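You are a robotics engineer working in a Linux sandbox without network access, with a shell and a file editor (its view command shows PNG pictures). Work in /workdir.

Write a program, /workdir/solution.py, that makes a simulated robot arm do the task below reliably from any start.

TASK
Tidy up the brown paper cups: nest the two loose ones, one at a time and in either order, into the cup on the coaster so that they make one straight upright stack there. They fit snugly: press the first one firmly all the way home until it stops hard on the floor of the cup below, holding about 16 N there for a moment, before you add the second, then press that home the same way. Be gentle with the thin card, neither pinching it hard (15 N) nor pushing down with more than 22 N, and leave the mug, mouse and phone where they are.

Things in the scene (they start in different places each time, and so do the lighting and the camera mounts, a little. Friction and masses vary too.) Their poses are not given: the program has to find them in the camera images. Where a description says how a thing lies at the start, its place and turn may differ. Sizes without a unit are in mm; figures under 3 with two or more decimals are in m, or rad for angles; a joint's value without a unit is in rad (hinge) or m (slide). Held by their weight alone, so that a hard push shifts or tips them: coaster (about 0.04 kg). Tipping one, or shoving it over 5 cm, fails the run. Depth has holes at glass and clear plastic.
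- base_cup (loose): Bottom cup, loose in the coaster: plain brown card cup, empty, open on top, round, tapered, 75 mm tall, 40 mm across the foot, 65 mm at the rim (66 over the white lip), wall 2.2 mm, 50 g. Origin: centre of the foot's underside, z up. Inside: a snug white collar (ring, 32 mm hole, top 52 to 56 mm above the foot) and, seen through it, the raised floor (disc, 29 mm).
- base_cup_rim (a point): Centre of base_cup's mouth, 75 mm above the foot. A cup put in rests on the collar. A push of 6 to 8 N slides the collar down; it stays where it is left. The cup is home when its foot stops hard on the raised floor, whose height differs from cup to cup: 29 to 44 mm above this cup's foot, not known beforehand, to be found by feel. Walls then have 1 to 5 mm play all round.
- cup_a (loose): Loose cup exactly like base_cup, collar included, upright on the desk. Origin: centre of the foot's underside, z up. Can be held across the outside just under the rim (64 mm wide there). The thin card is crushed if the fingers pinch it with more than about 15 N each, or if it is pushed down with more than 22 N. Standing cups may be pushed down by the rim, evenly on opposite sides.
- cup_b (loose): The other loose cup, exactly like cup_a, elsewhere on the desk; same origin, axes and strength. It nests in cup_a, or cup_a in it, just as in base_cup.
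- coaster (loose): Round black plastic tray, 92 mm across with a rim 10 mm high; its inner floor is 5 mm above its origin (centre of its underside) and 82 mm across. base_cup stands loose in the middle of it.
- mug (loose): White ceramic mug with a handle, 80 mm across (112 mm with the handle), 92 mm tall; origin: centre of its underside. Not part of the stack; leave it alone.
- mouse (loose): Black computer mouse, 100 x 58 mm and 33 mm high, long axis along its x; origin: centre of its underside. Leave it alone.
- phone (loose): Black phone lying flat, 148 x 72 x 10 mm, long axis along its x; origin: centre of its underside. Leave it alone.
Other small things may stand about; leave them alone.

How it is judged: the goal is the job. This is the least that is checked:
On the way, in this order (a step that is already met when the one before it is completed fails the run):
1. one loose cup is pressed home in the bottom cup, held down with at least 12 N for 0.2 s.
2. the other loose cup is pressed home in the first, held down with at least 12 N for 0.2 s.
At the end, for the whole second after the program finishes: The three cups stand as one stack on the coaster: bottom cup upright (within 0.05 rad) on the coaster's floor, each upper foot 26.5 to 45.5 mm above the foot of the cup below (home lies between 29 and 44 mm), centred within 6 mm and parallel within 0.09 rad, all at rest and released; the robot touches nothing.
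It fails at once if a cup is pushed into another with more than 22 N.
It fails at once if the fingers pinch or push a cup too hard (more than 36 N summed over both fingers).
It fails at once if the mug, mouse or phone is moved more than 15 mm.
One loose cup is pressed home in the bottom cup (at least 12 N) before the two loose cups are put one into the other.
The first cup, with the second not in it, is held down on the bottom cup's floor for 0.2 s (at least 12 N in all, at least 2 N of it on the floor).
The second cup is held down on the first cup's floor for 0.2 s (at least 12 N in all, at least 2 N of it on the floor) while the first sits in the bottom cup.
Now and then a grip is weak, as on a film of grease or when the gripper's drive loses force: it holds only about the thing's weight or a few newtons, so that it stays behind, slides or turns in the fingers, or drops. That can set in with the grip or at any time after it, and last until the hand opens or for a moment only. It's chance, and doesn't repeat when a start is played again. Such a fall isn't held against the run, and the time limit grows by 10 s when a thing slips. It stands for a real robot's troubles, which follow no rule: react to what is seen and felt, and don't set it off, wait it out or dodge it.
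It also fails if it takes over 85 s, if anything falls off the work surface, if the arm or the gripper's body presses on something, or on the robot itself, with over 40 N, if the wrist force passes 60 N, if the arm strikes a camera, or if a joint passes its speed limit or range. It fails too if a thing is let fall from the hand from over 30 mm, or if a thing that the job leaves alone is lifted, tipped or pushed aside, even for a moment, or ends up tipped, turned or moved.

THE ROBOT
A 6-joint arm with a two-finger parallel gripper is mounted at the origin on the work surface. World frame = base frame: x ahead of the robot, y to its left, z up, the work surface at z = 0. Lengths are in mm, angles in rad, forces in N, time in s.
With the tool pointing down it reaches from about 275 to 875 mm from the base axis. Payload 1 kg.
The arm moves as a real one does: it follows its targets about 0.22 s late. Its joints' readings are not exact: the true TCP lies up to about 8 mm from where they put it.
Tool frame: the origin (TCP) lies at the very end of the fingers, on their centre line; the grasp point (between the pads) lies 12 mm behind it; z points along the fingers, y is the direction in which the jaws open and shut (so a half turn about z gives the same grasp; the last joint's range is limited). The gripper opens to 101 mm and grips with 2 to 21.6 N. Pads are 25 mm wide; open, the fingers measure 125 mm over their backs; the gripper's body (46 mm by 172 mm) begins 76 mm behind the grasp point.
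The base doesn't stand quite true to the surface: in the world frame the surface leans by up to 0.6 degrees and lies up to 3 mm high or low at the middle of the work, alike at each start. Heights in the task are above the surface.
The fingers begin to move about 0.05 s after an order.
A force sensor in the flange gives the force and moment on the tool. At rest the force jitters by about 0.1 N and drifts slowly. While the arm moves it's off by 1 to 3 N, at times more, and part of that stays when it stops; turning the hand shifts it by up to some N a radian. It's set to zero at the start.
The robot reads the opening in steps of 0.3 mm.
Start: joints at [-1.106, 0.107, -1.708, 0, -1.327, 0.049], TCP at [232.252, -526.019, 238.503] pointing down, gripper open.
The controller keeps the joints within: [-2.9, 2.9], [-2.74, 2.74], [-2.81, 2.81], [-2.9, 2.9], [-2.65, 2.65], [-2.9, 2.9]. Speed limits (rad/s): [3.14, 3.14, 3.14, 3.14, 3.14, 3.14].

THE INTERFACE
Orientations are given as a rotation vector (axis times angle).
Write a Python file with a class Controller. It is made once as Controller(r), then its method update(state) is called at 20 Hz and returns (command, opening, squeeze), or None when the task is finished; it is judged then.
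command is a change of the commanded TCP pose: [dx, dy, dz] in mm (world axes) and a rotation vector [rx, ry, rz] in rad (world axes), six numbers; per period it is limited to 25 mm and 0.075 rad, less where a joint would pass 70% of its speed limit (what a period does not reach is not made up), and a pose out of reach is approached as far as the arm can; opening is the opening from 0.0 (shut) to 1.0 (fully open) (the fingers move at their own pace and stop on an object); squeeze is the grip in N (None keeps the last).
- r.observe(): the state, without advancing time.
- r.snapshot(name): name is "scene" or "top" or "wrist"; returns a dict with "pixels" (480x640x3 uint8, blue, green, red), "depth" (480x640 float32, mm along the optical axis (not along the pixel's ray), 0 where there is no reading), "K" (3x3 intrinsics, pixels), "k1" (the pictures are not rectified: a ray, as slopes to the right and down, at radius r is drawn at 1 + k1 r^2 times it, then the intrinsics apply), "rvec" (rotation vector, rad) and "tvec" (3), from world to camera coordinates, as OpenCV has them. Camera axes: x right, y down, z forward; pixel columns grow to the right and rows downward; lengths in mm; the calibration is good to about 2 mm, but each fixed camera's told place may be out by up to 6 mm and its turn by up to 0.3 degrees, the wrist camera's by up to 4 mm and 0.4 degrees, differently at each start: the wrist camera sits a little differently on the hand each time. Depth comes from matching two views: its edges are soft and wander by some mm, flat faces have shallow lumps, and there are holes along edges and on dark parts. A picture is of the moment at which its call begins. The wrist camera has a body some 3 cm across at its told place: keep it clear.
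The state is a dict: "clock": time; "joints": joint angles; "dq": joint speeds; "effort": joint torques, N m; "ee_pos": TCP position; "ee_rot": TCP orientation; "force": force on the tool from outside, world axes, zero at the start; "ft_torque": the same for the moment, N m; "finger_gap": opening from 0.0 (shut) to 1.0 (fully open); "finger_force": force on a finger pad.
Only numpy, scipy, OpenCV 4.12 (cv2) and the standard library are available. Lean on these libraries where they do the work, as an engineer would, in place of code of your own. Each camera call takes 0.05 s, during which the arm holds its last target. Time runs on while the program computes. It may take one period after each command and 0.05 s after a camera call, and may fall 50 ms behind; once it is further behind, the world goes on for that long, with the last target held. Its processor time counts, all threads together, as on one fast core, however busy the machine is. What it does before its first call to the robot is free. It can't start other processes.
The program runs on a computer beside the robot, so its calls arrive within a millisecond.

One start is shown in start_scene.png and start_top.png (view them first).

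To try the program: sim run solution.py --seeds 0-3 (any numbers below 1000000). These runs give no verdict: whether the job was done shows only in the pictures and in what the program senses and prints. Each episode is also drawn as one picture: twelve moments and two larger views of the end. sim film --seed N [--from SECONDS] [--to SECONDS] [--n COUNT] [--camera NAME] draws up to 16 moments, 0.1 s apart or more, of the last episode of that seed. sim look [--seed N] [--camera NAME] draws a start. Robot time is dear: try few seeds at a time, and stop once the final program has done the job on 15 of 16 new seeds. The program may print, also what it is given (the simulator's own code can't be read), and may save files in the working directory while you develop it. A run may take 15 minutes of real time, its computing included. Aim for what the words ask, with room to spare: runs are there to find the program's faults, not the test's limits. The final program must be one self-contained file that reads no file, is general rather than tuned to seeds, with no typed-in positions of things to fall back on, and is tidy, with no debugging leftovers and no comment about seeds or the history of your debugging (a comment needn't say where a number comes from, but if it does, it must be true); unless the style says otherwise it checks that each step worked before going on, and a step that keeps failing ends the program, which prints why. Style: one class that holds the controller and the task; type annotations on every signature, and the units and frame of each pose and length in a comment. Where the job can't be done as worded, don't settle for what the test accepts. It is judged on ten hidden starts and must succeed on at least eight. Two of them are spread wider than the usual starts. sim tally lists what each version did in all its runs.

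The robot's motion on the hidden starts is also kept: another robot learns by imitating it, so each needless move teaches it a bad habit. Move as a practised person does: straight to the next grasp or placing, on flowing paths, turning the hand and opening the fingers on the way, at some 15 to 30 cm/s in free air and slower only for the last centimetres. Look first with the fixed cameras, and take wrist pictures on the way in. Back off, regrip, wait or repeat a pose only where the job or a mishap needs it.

View /workdir/start_scene.png

View /workdir/start_top.png

```bash
cd /workdir; ls -la; sim --help; sim run --help; sim look --help; nproc; python3 -V
```

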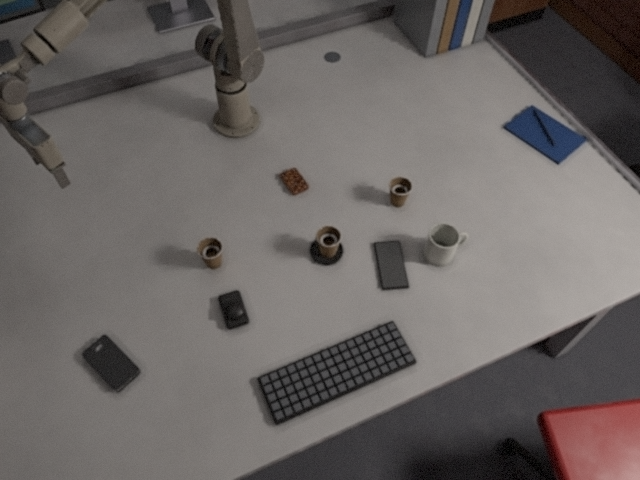

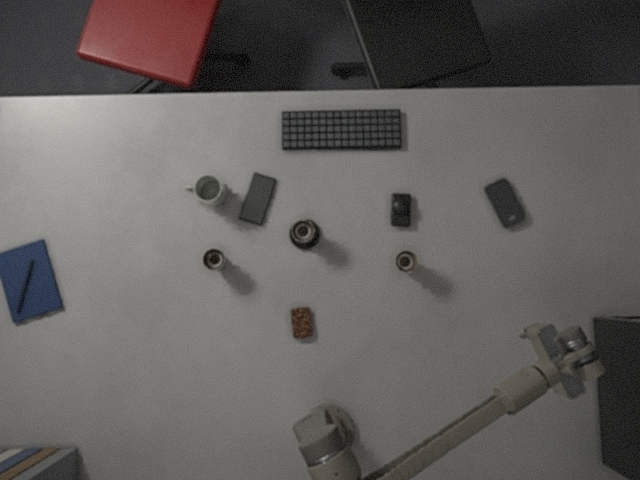

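```text
total 836
drwxr-xr-x  3 agent agent   4096 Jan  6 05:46 .
drwxr-xr-x 23 root  root    4096 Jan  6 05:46 ..
drwxr-xr-x  2 agent agent   4096 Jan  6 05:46 pics
-rw-r--r--  1 agent agent 401614 Jan  1  1970 start_scene.png
-rw-r--r--  1 agent agent 434594 Jan  1  1970 start_top.png
usage: sim [-h] {run,look,film,tally} ...

positional arguments:
  {run,look,film,tally}

options:
  -h, --help            show this help message and exit
usage: sim run [-h] [--seeds SEEDS] [--film] program

positional arguments:
  program

options:
  -h, --help     show this help message and exit
  --seeds SEEDS
  --film
usage: sim look [-h] [--seed SEED] [--camera CAMERA]

options:
  -h, --help       show this help message and exit
  --seed SEED
  --camera CAMERA
4
Python 3.13.15
```

```bash
cd /workdir; mkdir -p dev; cat > dev/probe0.py <<'E'
import numpy as np, pickle, os, time
class Controller:
    def __init__(s,r):
        s.r=r
    def update(s,st):
        d={n:s.r.snapshot(n) for n in ("scene","top","wrist")}
        d['st']=st
        print(st)
        for n in ("scene","top","wrist"): print(n,{k:v for k,v in d[n].items() if k not in('pixels','depth')})
        pickle.dump(d,open('/workdir/dev/start_%d.pkl'%(time.time_ns()%10**12),'wb'))
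        return None
E
time sim run dev/probe0.py --seeds 0-5; ls dev pics; sim tally
```

```text
seed 0: ran (1.45 s)
  peaks (forces smoothed over 0.04 s; joint_speed as a share of its limit): {'wrist_N': 0.36, 'joint_speed': 0.0}
  printed:
    {'clock': 0.0, 'joints': array([-1.10609245,  0.1162987 , -1.70744637,  0.00262111, -1.32688598,
            0.04892614]), 'dq': array([ 1.19529265e-03,  1.69752994e-03, -4.78863296e-03,  1.84309327e-03,
           -5.20540943e-03,  6.35143722e-05]), 'effort': array([ 1.01394496e-02, -1.64604798e+01,  1.42419198e+01, -6.42431106e-01,
           -8.45850573e-02,  1.81612385e-02]), 'ee_pos': array([ 232.8253949 , -525.5659802 ,  233.02649657]), 'ee_rot': array([-2.62588228,  1.71226846,  0.0102252 ]), 'force': array([0., 0., 0.]), 'ft_torque': array([-3.02623582e-05, -4.25801048e-04,  2.57571482e-04]), 'finger_force': 0.0, 'finger_gap': 1.000357355568791}
    scene {'K': array([[539.05264537,   0.        , 313.21196956],
           [  0.        , 539.05264537, 239.3046985 ],
           [  0.        ,   0.        ,   1.        ]]), 'k1': -0.011187290444241119, 'rvec': array([ 2.18884092,  1.41737515, -0.43138181]), 'tvec': array([-227.78286604, -382.48337455, 1738.0145418 ])}
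    top {'K': array([[583.87775478,   0.        , 323.14236399],
           [  0.        , 583.87775478, 230.90682203],
           [  0.        ,   0.        ,   1.        ]]), 'k1': -0.005494474348810712, 'rvec': array([ 2.18654731, -2.16184376,  0.11157411]), 'tvec': array([  -4.71419096,  568.52828801, 1687.50969033])}
    wrist {'K': array([[481.8380636 ,   0.        , 326.12495508],
           [  0.        , 481.8380636 , 246.76550811],
           [  0.        ,   0.        ,   1.        ]]), 'k1': -0.13105212239661748, 'rvec': array([-0.62743085,  2.98047088,  0.4628404 ]), 'tvec': array([-9.99794982e-02,  5.10179639e+02,  5.59961949e+02])}
seed 1: ran (1.45 s)
  peaks (forces smoothed over 0.04 s; joint_speed as a share of its limit): {'wrist_N': 0.36, 'joint_speed': 0.0}
  printed:
    {'clock': 0.0, 'joints': array([-1.10605555,  0.11633251, -1.70749783,  0.00258438, -1.32687555,
            0.04902374]), 'dq': array([ 0.00064147,  0.00208794, -0.00467051,  0.00214308, -0.00366428,
            0.00076232]), 'effort': array([  0.02020491, -16.52134554,  14.26489272,  -0.63553799,
            -0.03329371,   0.04281886]), 'ee_pos': array([ 232.82611482, -525.54418557,  232.98137976]), 'ee_rot': array([-2.62583211,  1.71233265,  0.01035536]), 'force': array([0., 0., 0.]), 'ft_torque': array([0.00493528, 0.00328999, 0.00185967]), 'finger_force': 0.0, 'finger_gap': 1.000357355568791}
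    scene {'K': array([[539.05264537,   0.        , 313.21196956],
           [  0.        , 539.05264537, 239.3046985 ],
           [  0.        ,   0.        ,   1.        ]]), 'k1': -0.011187290444241119, 'rvec': array([ 2.23265789,  1.41358348, -0.4223651 ]), 'tvec': array([-242.56021961, -415.28993039, 1713.21207573])}
    top {'K': array([[583.87775478,   0.        , 323.14236399],
           [  0.        , 583.87775478, 230.90682203],
           [  0.        ,   0.        ,   1.        ]]), 'k1': -0.005494474348810712, 'rvec': array([ 2.19691698, -2.16358765,  0.13266405]), 'tvec': array([ -13.37775789,  571.10900702, 1667.95590515])}
    wrist {'K': array([[481.8380636 ,   0.        , 326.12495508],
           [  0.        , 481.8380636 , 246.76550811],
           [  0.        ,   0.        ,   1.        ]]), 'k1': -0.13105212239661748, 'rvec': array([-0.62743085,  2.98047088,  0.4628404 ]), 'tvec': array([-9.94543435e-02,  5.10179943e+02,  5.59960974e+02])}
seed 2: ran (1.45 s)
  peaks (forces smoothed over 0.04 s; joint_speed as a share of its limit): {'wrist_N': 0.36, 'joint_speed': 0.0}
  printed:
    {'clock': 0.0, 'joints': array([-1.10600589,  0.11633377, -1.70747409,  0.00261767, -1.3269157 ,
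            0.04905334]), 'dq': array([ 0.00054159,  0.00158791, -0.00347732,  0.00246537, -0.00405234,
           -0.00052538]), 'effort': array([ 1.03061945e-02, -1.65622602e+01,  1.42401059e+01, -6.43356422e-01,
           -8.03733497e-02, -3.38401258e-02]), 'ee_pos': array([ 232.86001538, -525.52638052,  232.9919698 ]), 'ee_rot': array([-2.62581175,  1.71229701,  0.01035407]), 'force': array([0., 0., 0.]), 'ft_torque': array([-7.57620901e-05,  7.16987818e-04,  5.40675819e-04]), 'finger_force': 0.0, 'finger_gap': 1.000357355568791}
    scene {'K': array([[539.05264537,   0.        , 313.21196956],
           [  0.        , 539.05264537, 239.3046985 ],
           [  0.        ,   0.        ,   1.        ]]), 'k1': -0.011187290444241119, 'rvec': array([ 2.19913704,  1.41985785, -0.41478483]), 'tvec': array([-253.10411047, -378.85160285, 1706.42350394])}
    top {'K': array([[583.87775478,   0.        , 323.14236399],
           [  0.        , 583.87775478, 230.90682203],
           [  0.        ,   0.        ,   1.        ]]), 'k1': -0.005494474348810712, 'rvec': array([ 2.16691462, -2.16314775,  0.08647964]), 'tvec': array([  27.80643903,  561.50445646, 1671.66707265])}
    wrist {'K': array([[481.8380636 ,   0.        , 326.12495508],
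           [  0.        , 481.8380636 , 246.76550811],
           [  0.        ,   0.        ,   1.        ]]), 'k1': -0.13105212239661748, 'rvec': array([-0.62743085,  2.98047088,  0.4628404 ]), 'tvec': array([-9.43642672e-02,  5.10182150e+02,  5.59958128e+02])}
seed 3: ran (1.45 s)
  peaks (forces smoothed over 0.04 s; joint_speed as a share of its limit): {'wrist_N': 0.36, 'joint_speed': 0.0}
  printed:
    {'clock': 0.0, 'joints': array([-1.10604168,  0.11632714, -1.70751095,  0.00261348, -1.32682589,
            0.04900429]), 'dq': array([ 0.0004097 ,  0.00234691, -0.00389897,  0.00262479, -0.00469584,
           -0.0003373 ]), 'effort': array([-2.85423875e-02, -1.66310009e+01,  1.42296490e+01, -5.91282324e-01,
           -5.84701734e-02, -7.06147303e-03]), 'ee_pos': array([ 232.8451166 , -525.54528973,  232.97628955]), 'ee_rot': array([-2.62585197,  1.71229678,  0.01027631]), 'force': array([0., 0., 0.]), 'ft_torque': array([-0.00388527,  0.00060854,  0.00296184]), 'finger_force': 0.0, 'finger_gap': 1.000357355568791}
    scene {'K': array([[539.05264537,   0.        , 313.21196956],
           [  0.        , 539.05264537, 239.3046985 ],
           [  0.        ,   0.        ,   1.        ]]), 'k1': -0.011187290444241119, 'rvec': array([ 2.19443122,  1.43742763, -0.43761358]), 'tvec': array([-220.97014658, -390.94924735, 1721.15561339])}
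    top {'K': array([[583.87775478,   0.        , 323.14236399],
           [  0.        , 583.87775478, 230.90682203],
           [  0.        ,   0.        ,   1.        ]]), 'k1': -0.005494474348810712, 'rvec': array([ 2.20429434, -2.17134254,  0.0793876 ]), 'tvec': array([ -14.50329793,  548.0372937 , 1717.1460076 ])}
    wrist {'K': array([[481.8380636 ,   0.        , 326.12495508],
           [  0.        , 481.8380636 , 246.76550811],
           [  0.        ,   0.        ,   1.        ]]), 'k1': -0.13105212239661748, 'rvec': array([-0.62743085,  2.98047088,  0.4628404 ]), 'tvec': array([-9.80776125e-02,  5.10180374e+02,  5.59961782e+02])}
seed 4: ran (1.45 s)
  peaks (forces smoothed over 0.04 s; joint_speed as a share of its limit): {'wrist_N': 0.36, 'joint_speed': 0.0}
  printed:
    {'clock': 0.0, 'joints': array([-1.10604686,  0.11633407, -1.70748451,  0.00264306, -1.32686786,
            0.04900178]), 'dq': array([ 0.00070728,  0.00213641, -0.00421441,  0.00181892, -0.00490727,
            0.00025402]), 'effort': array([ 2.21142673e-03, -1.65982739e+01,  1.42294411e+01, -6.24949628e-01,
           -1.21883692e-01, -2.58049997e-02]), 'ee_pos': array([ 232.8494435 , -525.54118036,  232.98519819]), 'ee_rot': array([-2.62581324,  1.71228998,  0.01028387]), 'force': array([0., 0., 0.]), 'ft_torque': array([ 0.00068922, -0.00128906,  0.00603219]), 'finger_force': 0.0, 'finger_gap': 1.000357355568791}
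    scene {'K': array([[539.05264537,   0.        , 313.21196956],
           [  0.        , 539.05264537, 239.3046985 ],
           [  0.        ,   0.        ,   1.        ]]), 'k1': -0.011187290444241119, 'rvec': array([ 2.13872666,  1.4534603 , -0.45915065]), 'tvec': array([-196.90774773, -354.21959212, 1746.96255761])}
    top {'K': array([[583.87775478,   0.        , 323.14236399],
           [  0.        , 583.87775478, 230.90682203],
           [  0.        ,   0.        ,   1.        ]]), 'k1': -0.005494474348810712, 'rvec': array([ 2.14400249, -2.20300109,  0.10955379]), 'tvec': array([   8.48219925,  584.30370752, 1691.96140615])}
    wrist {'K': array([[481.8380636 ,   0.        , 326.12495508],
           [  0.        , 481.8380636 , 246.76550811],
           [  0.        ,   0.        ,   1.        ]]), 'k1': -0.13105212239661748, 'rvec': array([-0.62743085,  2.98047088,  0.4628404 ]), 'tvec': array([-1.01046928e-01,  5.10179337e+02,  5.59961003e+02])}
seed 5: ran (1.45 s)
  peaks (forces smoothed over 0.04 s; joint_speed as a share of its limit): {'wrist_N': 0.36, 'joint_speed': 0.0}
  printed:
    {'clock': 0.0, 'joints': array([-1.1060389 ,  0.11629494, -1.70749411,  0.00255721, -1.32686085,
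            0.04895542]), 'dq': array([ 1.01242864e-03,  2.79199064e-03, -4.37706181e-03,  1.46159950e-03,
           -4.29079030e-03,  5.09221716e-05]), 'effort': array([ 6.80263027e-03, -1.66833446e+01,  1.41829503e+01, -6.03556131e-01,
           -1.34341487e-01,  2.12043422e-02]), 'ee_pos': array([ 232.83113297, -525.55064398,  233.00592436]), 'ee_rot': array([-2.62595332,  1.71224012,  0.01030028]), 'force': array([0., 0., 0.]), 'ft_torque': array([-0.00580532, -0.0020418 , -0.00049527]), 'finger_force': 0.0, 'finger_gap': 1.000357355568791}
    scene {'K': array([[539.05264537,   0.        , 313.21196956],
           [  0.        , 539.05264537, 239.3046985 ],
           [  0.        ,   0.        ,   1.        ]]), 'k1': -0.011187290444241119, 'rvec': array([ 2.18444885,  1.43605343, -0.44512766]), 'tvec': array([-221.15304157, -392.18916385, 1739.39783455])}
    top {'K': array([[583.87775478,   0.        , 323.14236399],
           [  0.        , 583.87775478, 230.90682203],
           [  0.        ,   0.        ,   1.        ]]), 'k1': -0.005494474348810712, 'rvec': array([ 2.17249135, -2.18666846,  0.11030486]), 'tvec': array([  -4.30978235,  562.60953817, 1703.96382198])}
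    wrist {'K': array([[481.8380636 ,   0.        , 326.12495508],
           [  0.        , 481.8380636 , 246.76550811],
           [  0.        ,   0.        ,   1.        ]]), 'k1': -0.13105212239661748, 'rvec': array([-0.62743085,  2.98047088,  0.4628404 ]), 'tvec': array([-9.45193650e-02,  5.10182007e+02,  5.59958942e+02])}
6 run
dev:
probe0.py
start_420151480502.pkl
start_420188273160.pkl
start_420246860227.pkl
start_420317021741.pkl
start_422906863431.pkl
start_423070785467.pkl

pics:
version 1, dev/probe0.py: 6 runs, on seeds 0-5; peak wrist force 0 N, highest fall 0 mm, largest shift of a thing to be left alone 0 mm
The program as it stands hasn't run.

real	0m6.929s
user	0m0.031s
sys	0m0.011s
```

```bash
cd /workdir; cat > dev/v0.py <<'E'
import numpy as np, pickle, glob, cv2
from scipy.spatial.transform import Rotation as Ro
np.set_printoptions(precision=3,suppress=True)
fs=sorted(glob.glob('dev/start_*.pkl'))
rows=[]
def cloud(s):
    v,u=np.mgrid[:480,:640]
    p=cv2.undistortPoints(np.stack([u,v],-1).reshape(-1,1,2).astype(np.float32),s['K'],np.array([s['k1'],0,0,0])).reshape(480,640,2)
    P=np.dstack([p,np.ones((480,640))])*s['depth'][...,None]
    R=Ro.from_rotvec(s['rvec']).as_matrix()
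    return (P-s['tvec'])@R
for f in fs:
    d=pickle.load(open(f,'rb'))
    s=d['top'];W=cloud(s)
    z=cv2.applyColorMap(np.clip((W[...,2]+20)*2,0,255).astype(np.uint8),cv2.COLORMAP_JET); z[s['depth']==0]=0
    rows.append(np.hstack([s['pixels'][90:370,120:520],z[90:370,120:520],d['scene']['pixels'][130:410,120:520]]))
    for n in('top','scene','wrist'):
        s=d[n];R=Ro.from_rotvec(s['rvec']).as_matrix();print(n,-R.T@s['tvec'])
st=d['st'];Rt=Ro.from_rotvec(st['ee_rot']).as_matrix()
print(Rt,Rt.T@(-R.T@s['tvec']-st['ee_pos']),Rt.T@R.T)
cv2.imwrite('dev/a.png',np.vstack(rows))
s=d['wrist'];z=cv2.applyColorMap(np.clip(s['depth']/2,0,255).astype(np.uint8),cv2.COLORMAP_JET)
cv2.imwrite('dev/b.png',np.hstack([s['pixels'],z]))
E
python3 dev/v0.py
```

View /workdir/dev/a.png

View /workdir/dev/b.png

```text
top [ 402.276   10.196 1734.649]
scene [1269.361 -323.966 1225.822]
wrist [ 263.273 -600.62   379.188]
top [ 401.751   30.766 1716.412]
scene [1253.51  -303.216 1226.038]
wrist [ 263.274 -600.619  379.187]
top [ 399.562    2.115 1717.812]
scene [1241.919 -297.761 1220.02 ]
wrist [ 263.279 -600.618  379.184]
top [ 428.256   -1.208 1750.926]
scene [1258.921 -297.967 1220.811]
wrist [ 263.275 -600.619  379.188]
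top [ 405.389   10.003 1748.028]
scene [1281.557 -302.799 1222.355]
wrist [ 263.279 -600.619  379.185]
top [ 418.288    1.73  1740.474]
scene [1282.457 -307.35  1215.304]
wrist [ 263.272 -600.619  379.188]
[[ 0.403 -0.915 -0.002]
 [-0.915 -0.403  0.009]
 [-0.009 -0.002 -1.   ]] [  79.621    2.129 -146.947] [[-0.    -0.956 -0.294]
 [ 1.    -0.    -0.   ]
 [ 0.    -0.294  0.956]]
```

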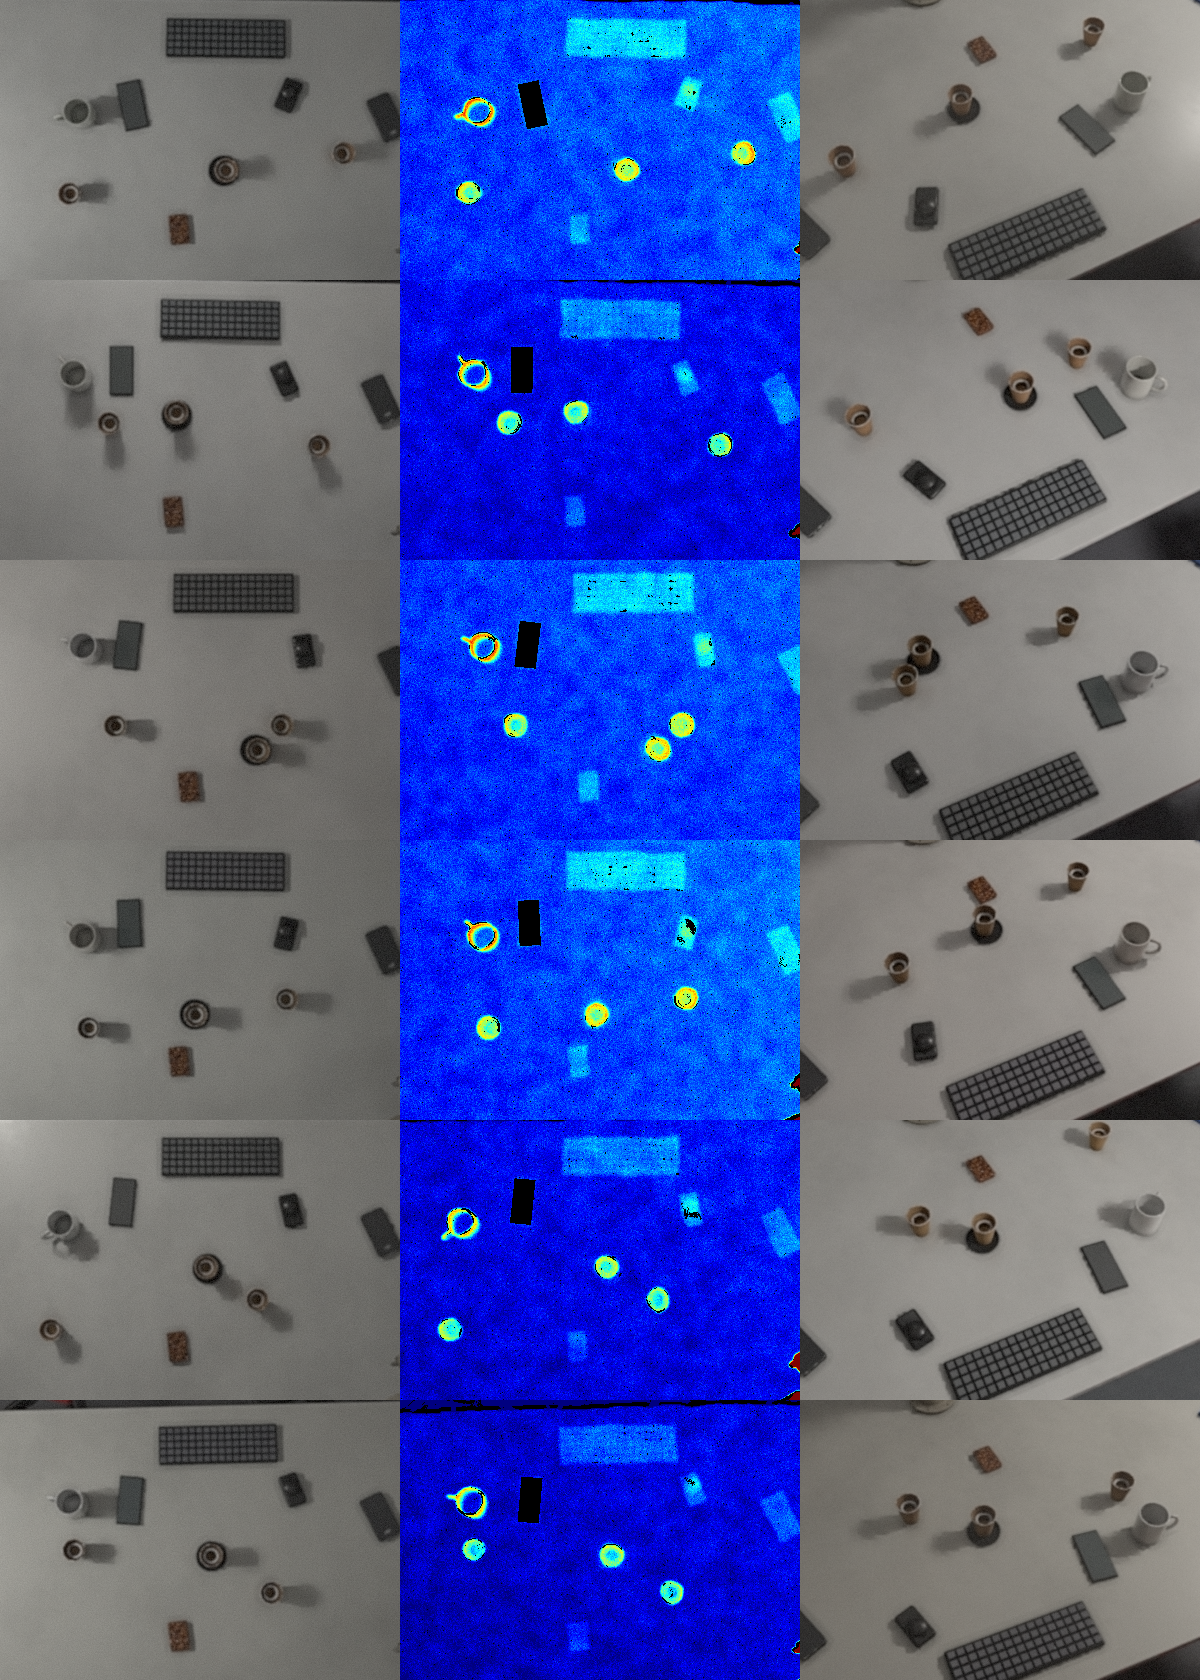

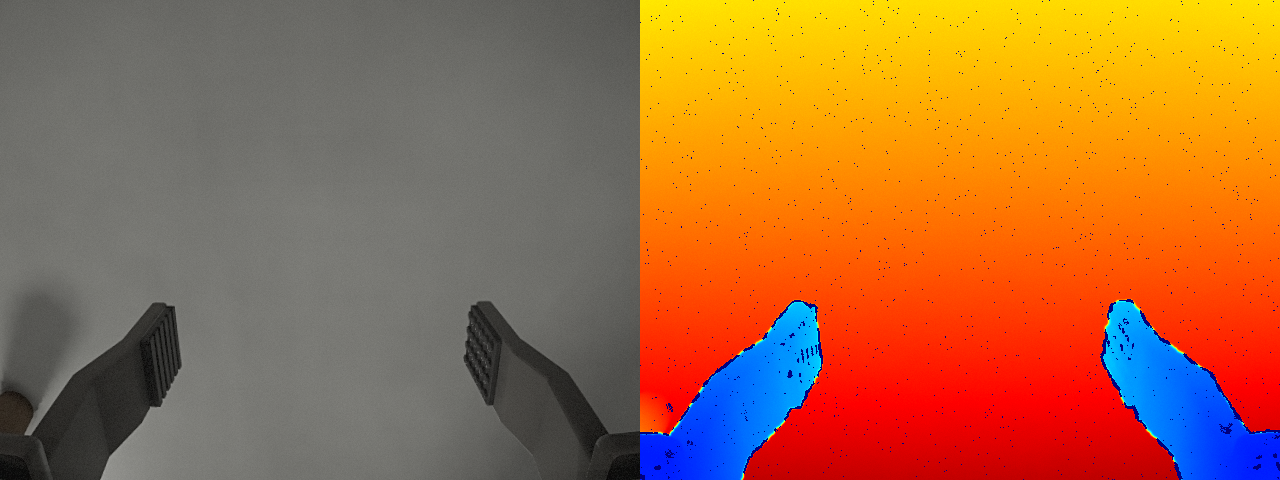

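```bash
cd /workdir; cat > dev/v1.py <<'E'
import numpy as np, pickle, glob, cv2
from scipy.spatial.transform import Rotation as Ro
np.set_printoptions(precision=2,suppress=True,linewidth=150)
def cloud(s):
    v,u=np.mgrid[:480,:640]
    p=cv2.undistortPoints(np.stack([u,v],-1).reshape(-1,1,2).astype(np.float32),s['K'],np.array([s['k1'],0,0,0])).reshape(480,640,2)
    P=np.dstack([p,np.ones((480,640))])*s['depth'][...,None]
    R=Ro.from_rotvec(s['rvec']).as_matrix()
    return (P-s['tvec'])@R
if __name__=='__main__':
  import matplotlib; matplotlib.use('Agg'); import matplotlib.pyplot as plt
E
python3 -c "import matplotlib" ; cat > dev/v2.py <<'E'
from v1 import *
fs=sorted(glob.glob('start_*.pkl'))
ims=[]
for f in fs:
    d=pickle.load(open(f,'rb'))
    s=d['top'];W=cloud(s);ok=s['depth']>0
    m=ok&(abs(W[...,2])<25)&(W[...,0]>200)&(W[...,0]<800)&(abs(W[...,1])<500)
    for _ in range(3):
        c=np.linalg.lstsq(np.c_[W[m][:,:2],np.ones(m.sum())],W[m][:,2],rcond=None)[0]
        H=W[...,2]-W[...,:2]@c[:2]-c[2]; m&=abs(H)<6
    print(c*[1000,1000,1])
    n,l,stt,ce=cv2.connectedComponentsWithStats(cv2.morphologyEx(((H>35)&ok).astype(np.uint8),cv2.MORPH_CLOSE,np.ones((3,3))))
    row=[]
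    for i in range(1,n):
        if 100<stt[i,4]<900:
            k=(l==i)&ok; print(stt[i],W[k].mean(0),np.percentile(H[k],[10,50,90]),s['pixels'][k].mean(0))
            u,v=ce[i].astype(int)
            if 25<u<600 and 25<v<450: row.append(cv2.resize(s['pixels'][v-25:v+25,u-25:u+25],(200,200),interpolation=cv2.INTER_NEAREST))
    ims.append(np.hstack((row+[np.zeros((200,200,3),np.uint8)]*5)[:5]))
    s=d['wrist'];W=cloud(s);st=d['st'];Rt=Ro.from_rotvec(st['ee_rot']).as_matrix()
    T=(W-st['ee_pos'])@Rt; k=(s['depth']>0)&(s['depth']<220)
    for sg in(-1,1):
        Q=T[k&(T[...,1]*sg>0)]
        for z in (range(-80,5,4) if f==fs[0] else [-12]):
            q=Q[abs(Q[:,2]-z)<2]
            if len(q):print('   ',sg,z,len(q),np.percentile(q[:,0],[2,50,98]),np.percentile(q[:,1],[2,50,98]))
cv2.imwrite('a.png',np.vstack(ims))
E
cd dev; python3 v2.py
```

View /workdir/dev/a.png

```text
[ 4.29 -5.46  2.69]
[175 188  40  28 400] [646.32 372.28  61.84] [39.39 59.79 75.66] [93.24 98.22 97.91]
[452 231  24  23 403] [ 536.44 -403.57   55.11] [35.09 47.02 61.42] [57.25 64.42 72.35]
[334 248  25  23 414] [484.22 -66.15  54.09] [39.7  48.97 58.9 ] [57.92 64.66 72.68]
[177 272  24  21 359] [414.61 388.4   48.95] [34.93 46.2  58.91] [65.91 72.11 79.1 ]
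    -1 -80 182 [11.28 16.09 17.82] [-60.75 -52.56 -50.89]
    -1 -76 314 [ 8.37 11.2  13.27] [-60.97 -52.93 -51.41]
    -1 -72 578 [ 5.15 10.8  11.98] [-59.11 -53.67 -51.89]
    -1 -68 649 [ 1.31 10.54 11.9 ] [-59.3  -53.33 -52.35]
    -1 -64 681 [-2.21  9.7  11.74] [-60.08 -53.83 -52.83]
    -1 -60 725 [-5.61  7.9  11.8 ] [-60.53 -54.3  -53.52]
    -1 -56 774 [-9.48  5.78 11.67] [-61.16 -54.69 -53.94]
    -1 -52 799 [-11.38   4.95  11.55] [-61.36 -55.11 -54.35]
    -1 -48 1063 [-11.81   2.58  11.64] [-60.55 -54.77 -53.63]
    -1 -44 1000 [-12.39   3.14  11.57] [-59.69 -53.73 -52.51]
    -1 -40 926 [-12.48   3.42  11.56] [-60.06 -52.83 -51.59]
    -1 -36 810 [-12.85   2.7   11.53] [-59.36 -51.88 -50.86]
    -1 -32 607 [-13.77   3.43  11.51] [-60.6  -51.54 -50.56]
    -1 -28 1105 [-11.66   1.17  11.42] [-55.61 -50.13 -48.13]
    -1 -24 521 [-16.39   4.82  11.37] [-61.03 -48.73 -47.88]
    -1 -20 444 [-15.37   4.28  11.42] [-71.89 -48.84 -48.03]
    -1 -16 412 [-19.36   4.27  11.45] [-64.03 -48.91 -48.12]
    -1 -12 396 [-16.28   5.26  11.49] [-63.2  -48.95 -48.15]
    -1 -8 356 [-11.71   3.87  11.17] [-61.45 -48.96 -48.17]
    -1 -4 190 [-26.98   6.18  11.11] [-64.66 -49.63 -48.41]
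    -1 0 55 [-45.52   1.83  10.13] [-82.91 -51.17 -49.32]
    -1 4 30 [-27.75  -1.64   7.68] [-67.   -51.95 -50.9 ]
    1 -80 235 [11.43 16.58 18.32] [54.84 56.44 60.78]
    1 -76 300 [ 8.16 11.06 14.17] [55.   56.36 62.44]
    1 -72 544 [ 4.89 10.91 12.22] [55.36 56.93 62.89]
    1 -68 644 [ 1.67 10.47 12.04] [55.85 57.   63.33]
    1 -64 666 [-2.05  8.57 11.71] [56.44 57.31 64.88]
    1 -60 723 [-5.58  7.74 11.74] [56.91 57.69 63.91]
    1 -56 725 [-9.41  6.42 11.83] [57.41 58.22 64.61]
    1 -52 784 [-10.69   5.29  11.86] [57.83 58.72 65.08]
    1 -48 1078 [-11.92   2.88  11.75] [57.14 58.3  64.5 ]
    1 -44 1054 [-11.98   2.85  11.62] [56.01 57.3  64.22]
    1 -40 978 [-12.63   2.9   11.71] [55.06 56.19 63.86]
    1 -36 807 [-12.59   3.22  11.79] [54.26 55.2  63.48]
    1 -32 561 [-16.55   3.35  11.59] [54.24 54.88 68.95]
    1 -28 939 [-12.28   1.85  11.82] [51.83 54.2  63.3 ]
    1 -24 488 [-14.78   3.07  11.65] [51.54 52.72 63.89]
    1 -20 461 [-16.73   4.05  11.55] [51.65 52.76 70.93]
    1 -16 463 [-20.96   4.68  11.53] [51.54 52.77 66.44]
    1 -12 411 [-15.43   3.12  11.73] [51.48 52.58 69.72]
    1 -8 390 [-15.68   3.92  11.53] [51.59 52.54 65.33]
    1 -4 223 [-14.04   7.83  11.47] [51.71 52.94 63.02]
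    1 0 65 [-36.31   0.55  10.6 ] [52.7  54.38 89.97]
    1 4 26 [-33.94  -2.88   8.25] [54.57 55.21 94.62]
[  7.49  -1.31 -10.12]
[178 166  33  35 431] [698.6  370.58  54.15] [41.15 60.76 76.17] [94.45 98.79 99.92]
[284 211  24  22 427] [595.91  75.28  42.5 ] [36.2  48.03 60.47] [54.65 61.17 68.61]
[217 221  24  24 406] [562.86 269.32  41.3 ] [36.2  47.63 59.57] [62.21 68.21 75.  ]
[430 243  21  23 376] [ 507.95 -342.83   41.13] [36.7  46.08 59.15] [56.6  63.27 70.93]
    -1 -12 406 [-14.01   3.76  12.  ] [-61.95 -52.62 -51.81]
    1 -12 402 [-16.69   6.91  12.12] [47.4  48.52 61.02]
[ 7.57 -4.53 -0.84]
[182 163  38  30 432] [717.   377.86  62.01] [40.15 61.1  75.16] [90.79 93.46 95.13]
[390 243  24  24 452] [ 492.13 -195.48   52.3 ] [39.69 48.04 57.42] [54.99 61.95 68.21]
[224 244  23  23 331] [490.76 280.64  49.33] [37.52 47.02 59.06] [63.22 69.65 75.25]
[365 267  26  24 468] [ 423.48 -126.89   54.04] [37.4  52.14 63.01] [48.62 55.28 61.7 ]
    -1 -12 434 [-18.2    4.27  10.74] [-65.55 -49.74 -48.88]
    1 -12 352 [-23.85   5.88  10.3 ] [50.86 51.99 67.  ]
[ 4.31 -9.77  2.26]
[185 171  34  31 385] [674.85 351.58  59.26] [37.87 58.75 74.91] [87.04 91.87 93.7 ]
[395 237  23  23 391] [ 500.92 -248.14   56.45] [39.69 49.7  59.56] [58.06 63.94 68.73]
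[305 253  24  24 425] [448.67  12.94  54.07] [36.98 51.05 61.38] [58.71 64.03 68.91]
[197 266  22  24 401] [404.76 328.75  47.18] [35.86 46.18 57.88] [64.89 70.02 73.98]
    -1 -12 357 [-18.18   7.43  13.7 ] [-64.06 -50.05 -49.43]
    1 -12 395 [-13.98   7.04  13.64] [50.46 51.59 59.31]
[  6.58  -4.48 -10.29]
[162 178  37  32 437] [669.66 412.79  49.61] [39.07 59.32 73.08] [ 95.89  99.47 100.43]
[316 226  23  22 391] [544.28 -17.29  43.67] [37.29 51.87 60.87] [55.9  63.11 70.82]
[367 257  22  26 354] [ 449.36 -166.69   38.77] [35.01 45.73 56.05] [54.26 61.39 68.8 ]
[158 288  23  23 380] [364.65 440.83  38.62] [37.23 47.65 60.61] [60.27 68.16 76.38]
    -1 -12 420 [-18.55  10.13  16.5 ] [-68.58 -49.18 -48.38]
    1 -12 384 [-11.46  11.29  16.31] [51.28 52.38 69.32]
[  6.94  -4.55 -14.21]
[167 176  34  25 245] [728.73 402.76  46.43] [39.67 56.94 73.76] [103.53 106.89 107.74]
[185 184  22  25 152] [685.42 350.99  48.91] [40.03 61.06 75.59] [ 95.04  99.31 100.24]
[183 229  22  21 333] [570.12 373.9   34.78] [35.3  46.38 59.63] [64.68 69.99 75.7 ]
[320 235  25  22 432] [540.28 -30.27  39.35] [33.54 51.1  62.38] [60.69 65.74 71.55]
[381 271  23  23 338] [ 429.69 -202.54   36.96] [36.75 46.97 57.92] [64.11 69.56 75.15]
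    -1 -12 402 [-18.99   7.26  14.12] [-74.11 -50.13 -49.22]
    1 -12 340 [-14.98   7.    14.6 ] [50.37 51.45 68.03]
Traceback (most recent call last):
  File "<string>", line 1, in <module>
    import matplotlib
ModuleNotFoundError: No module named 'matplotlib'
```

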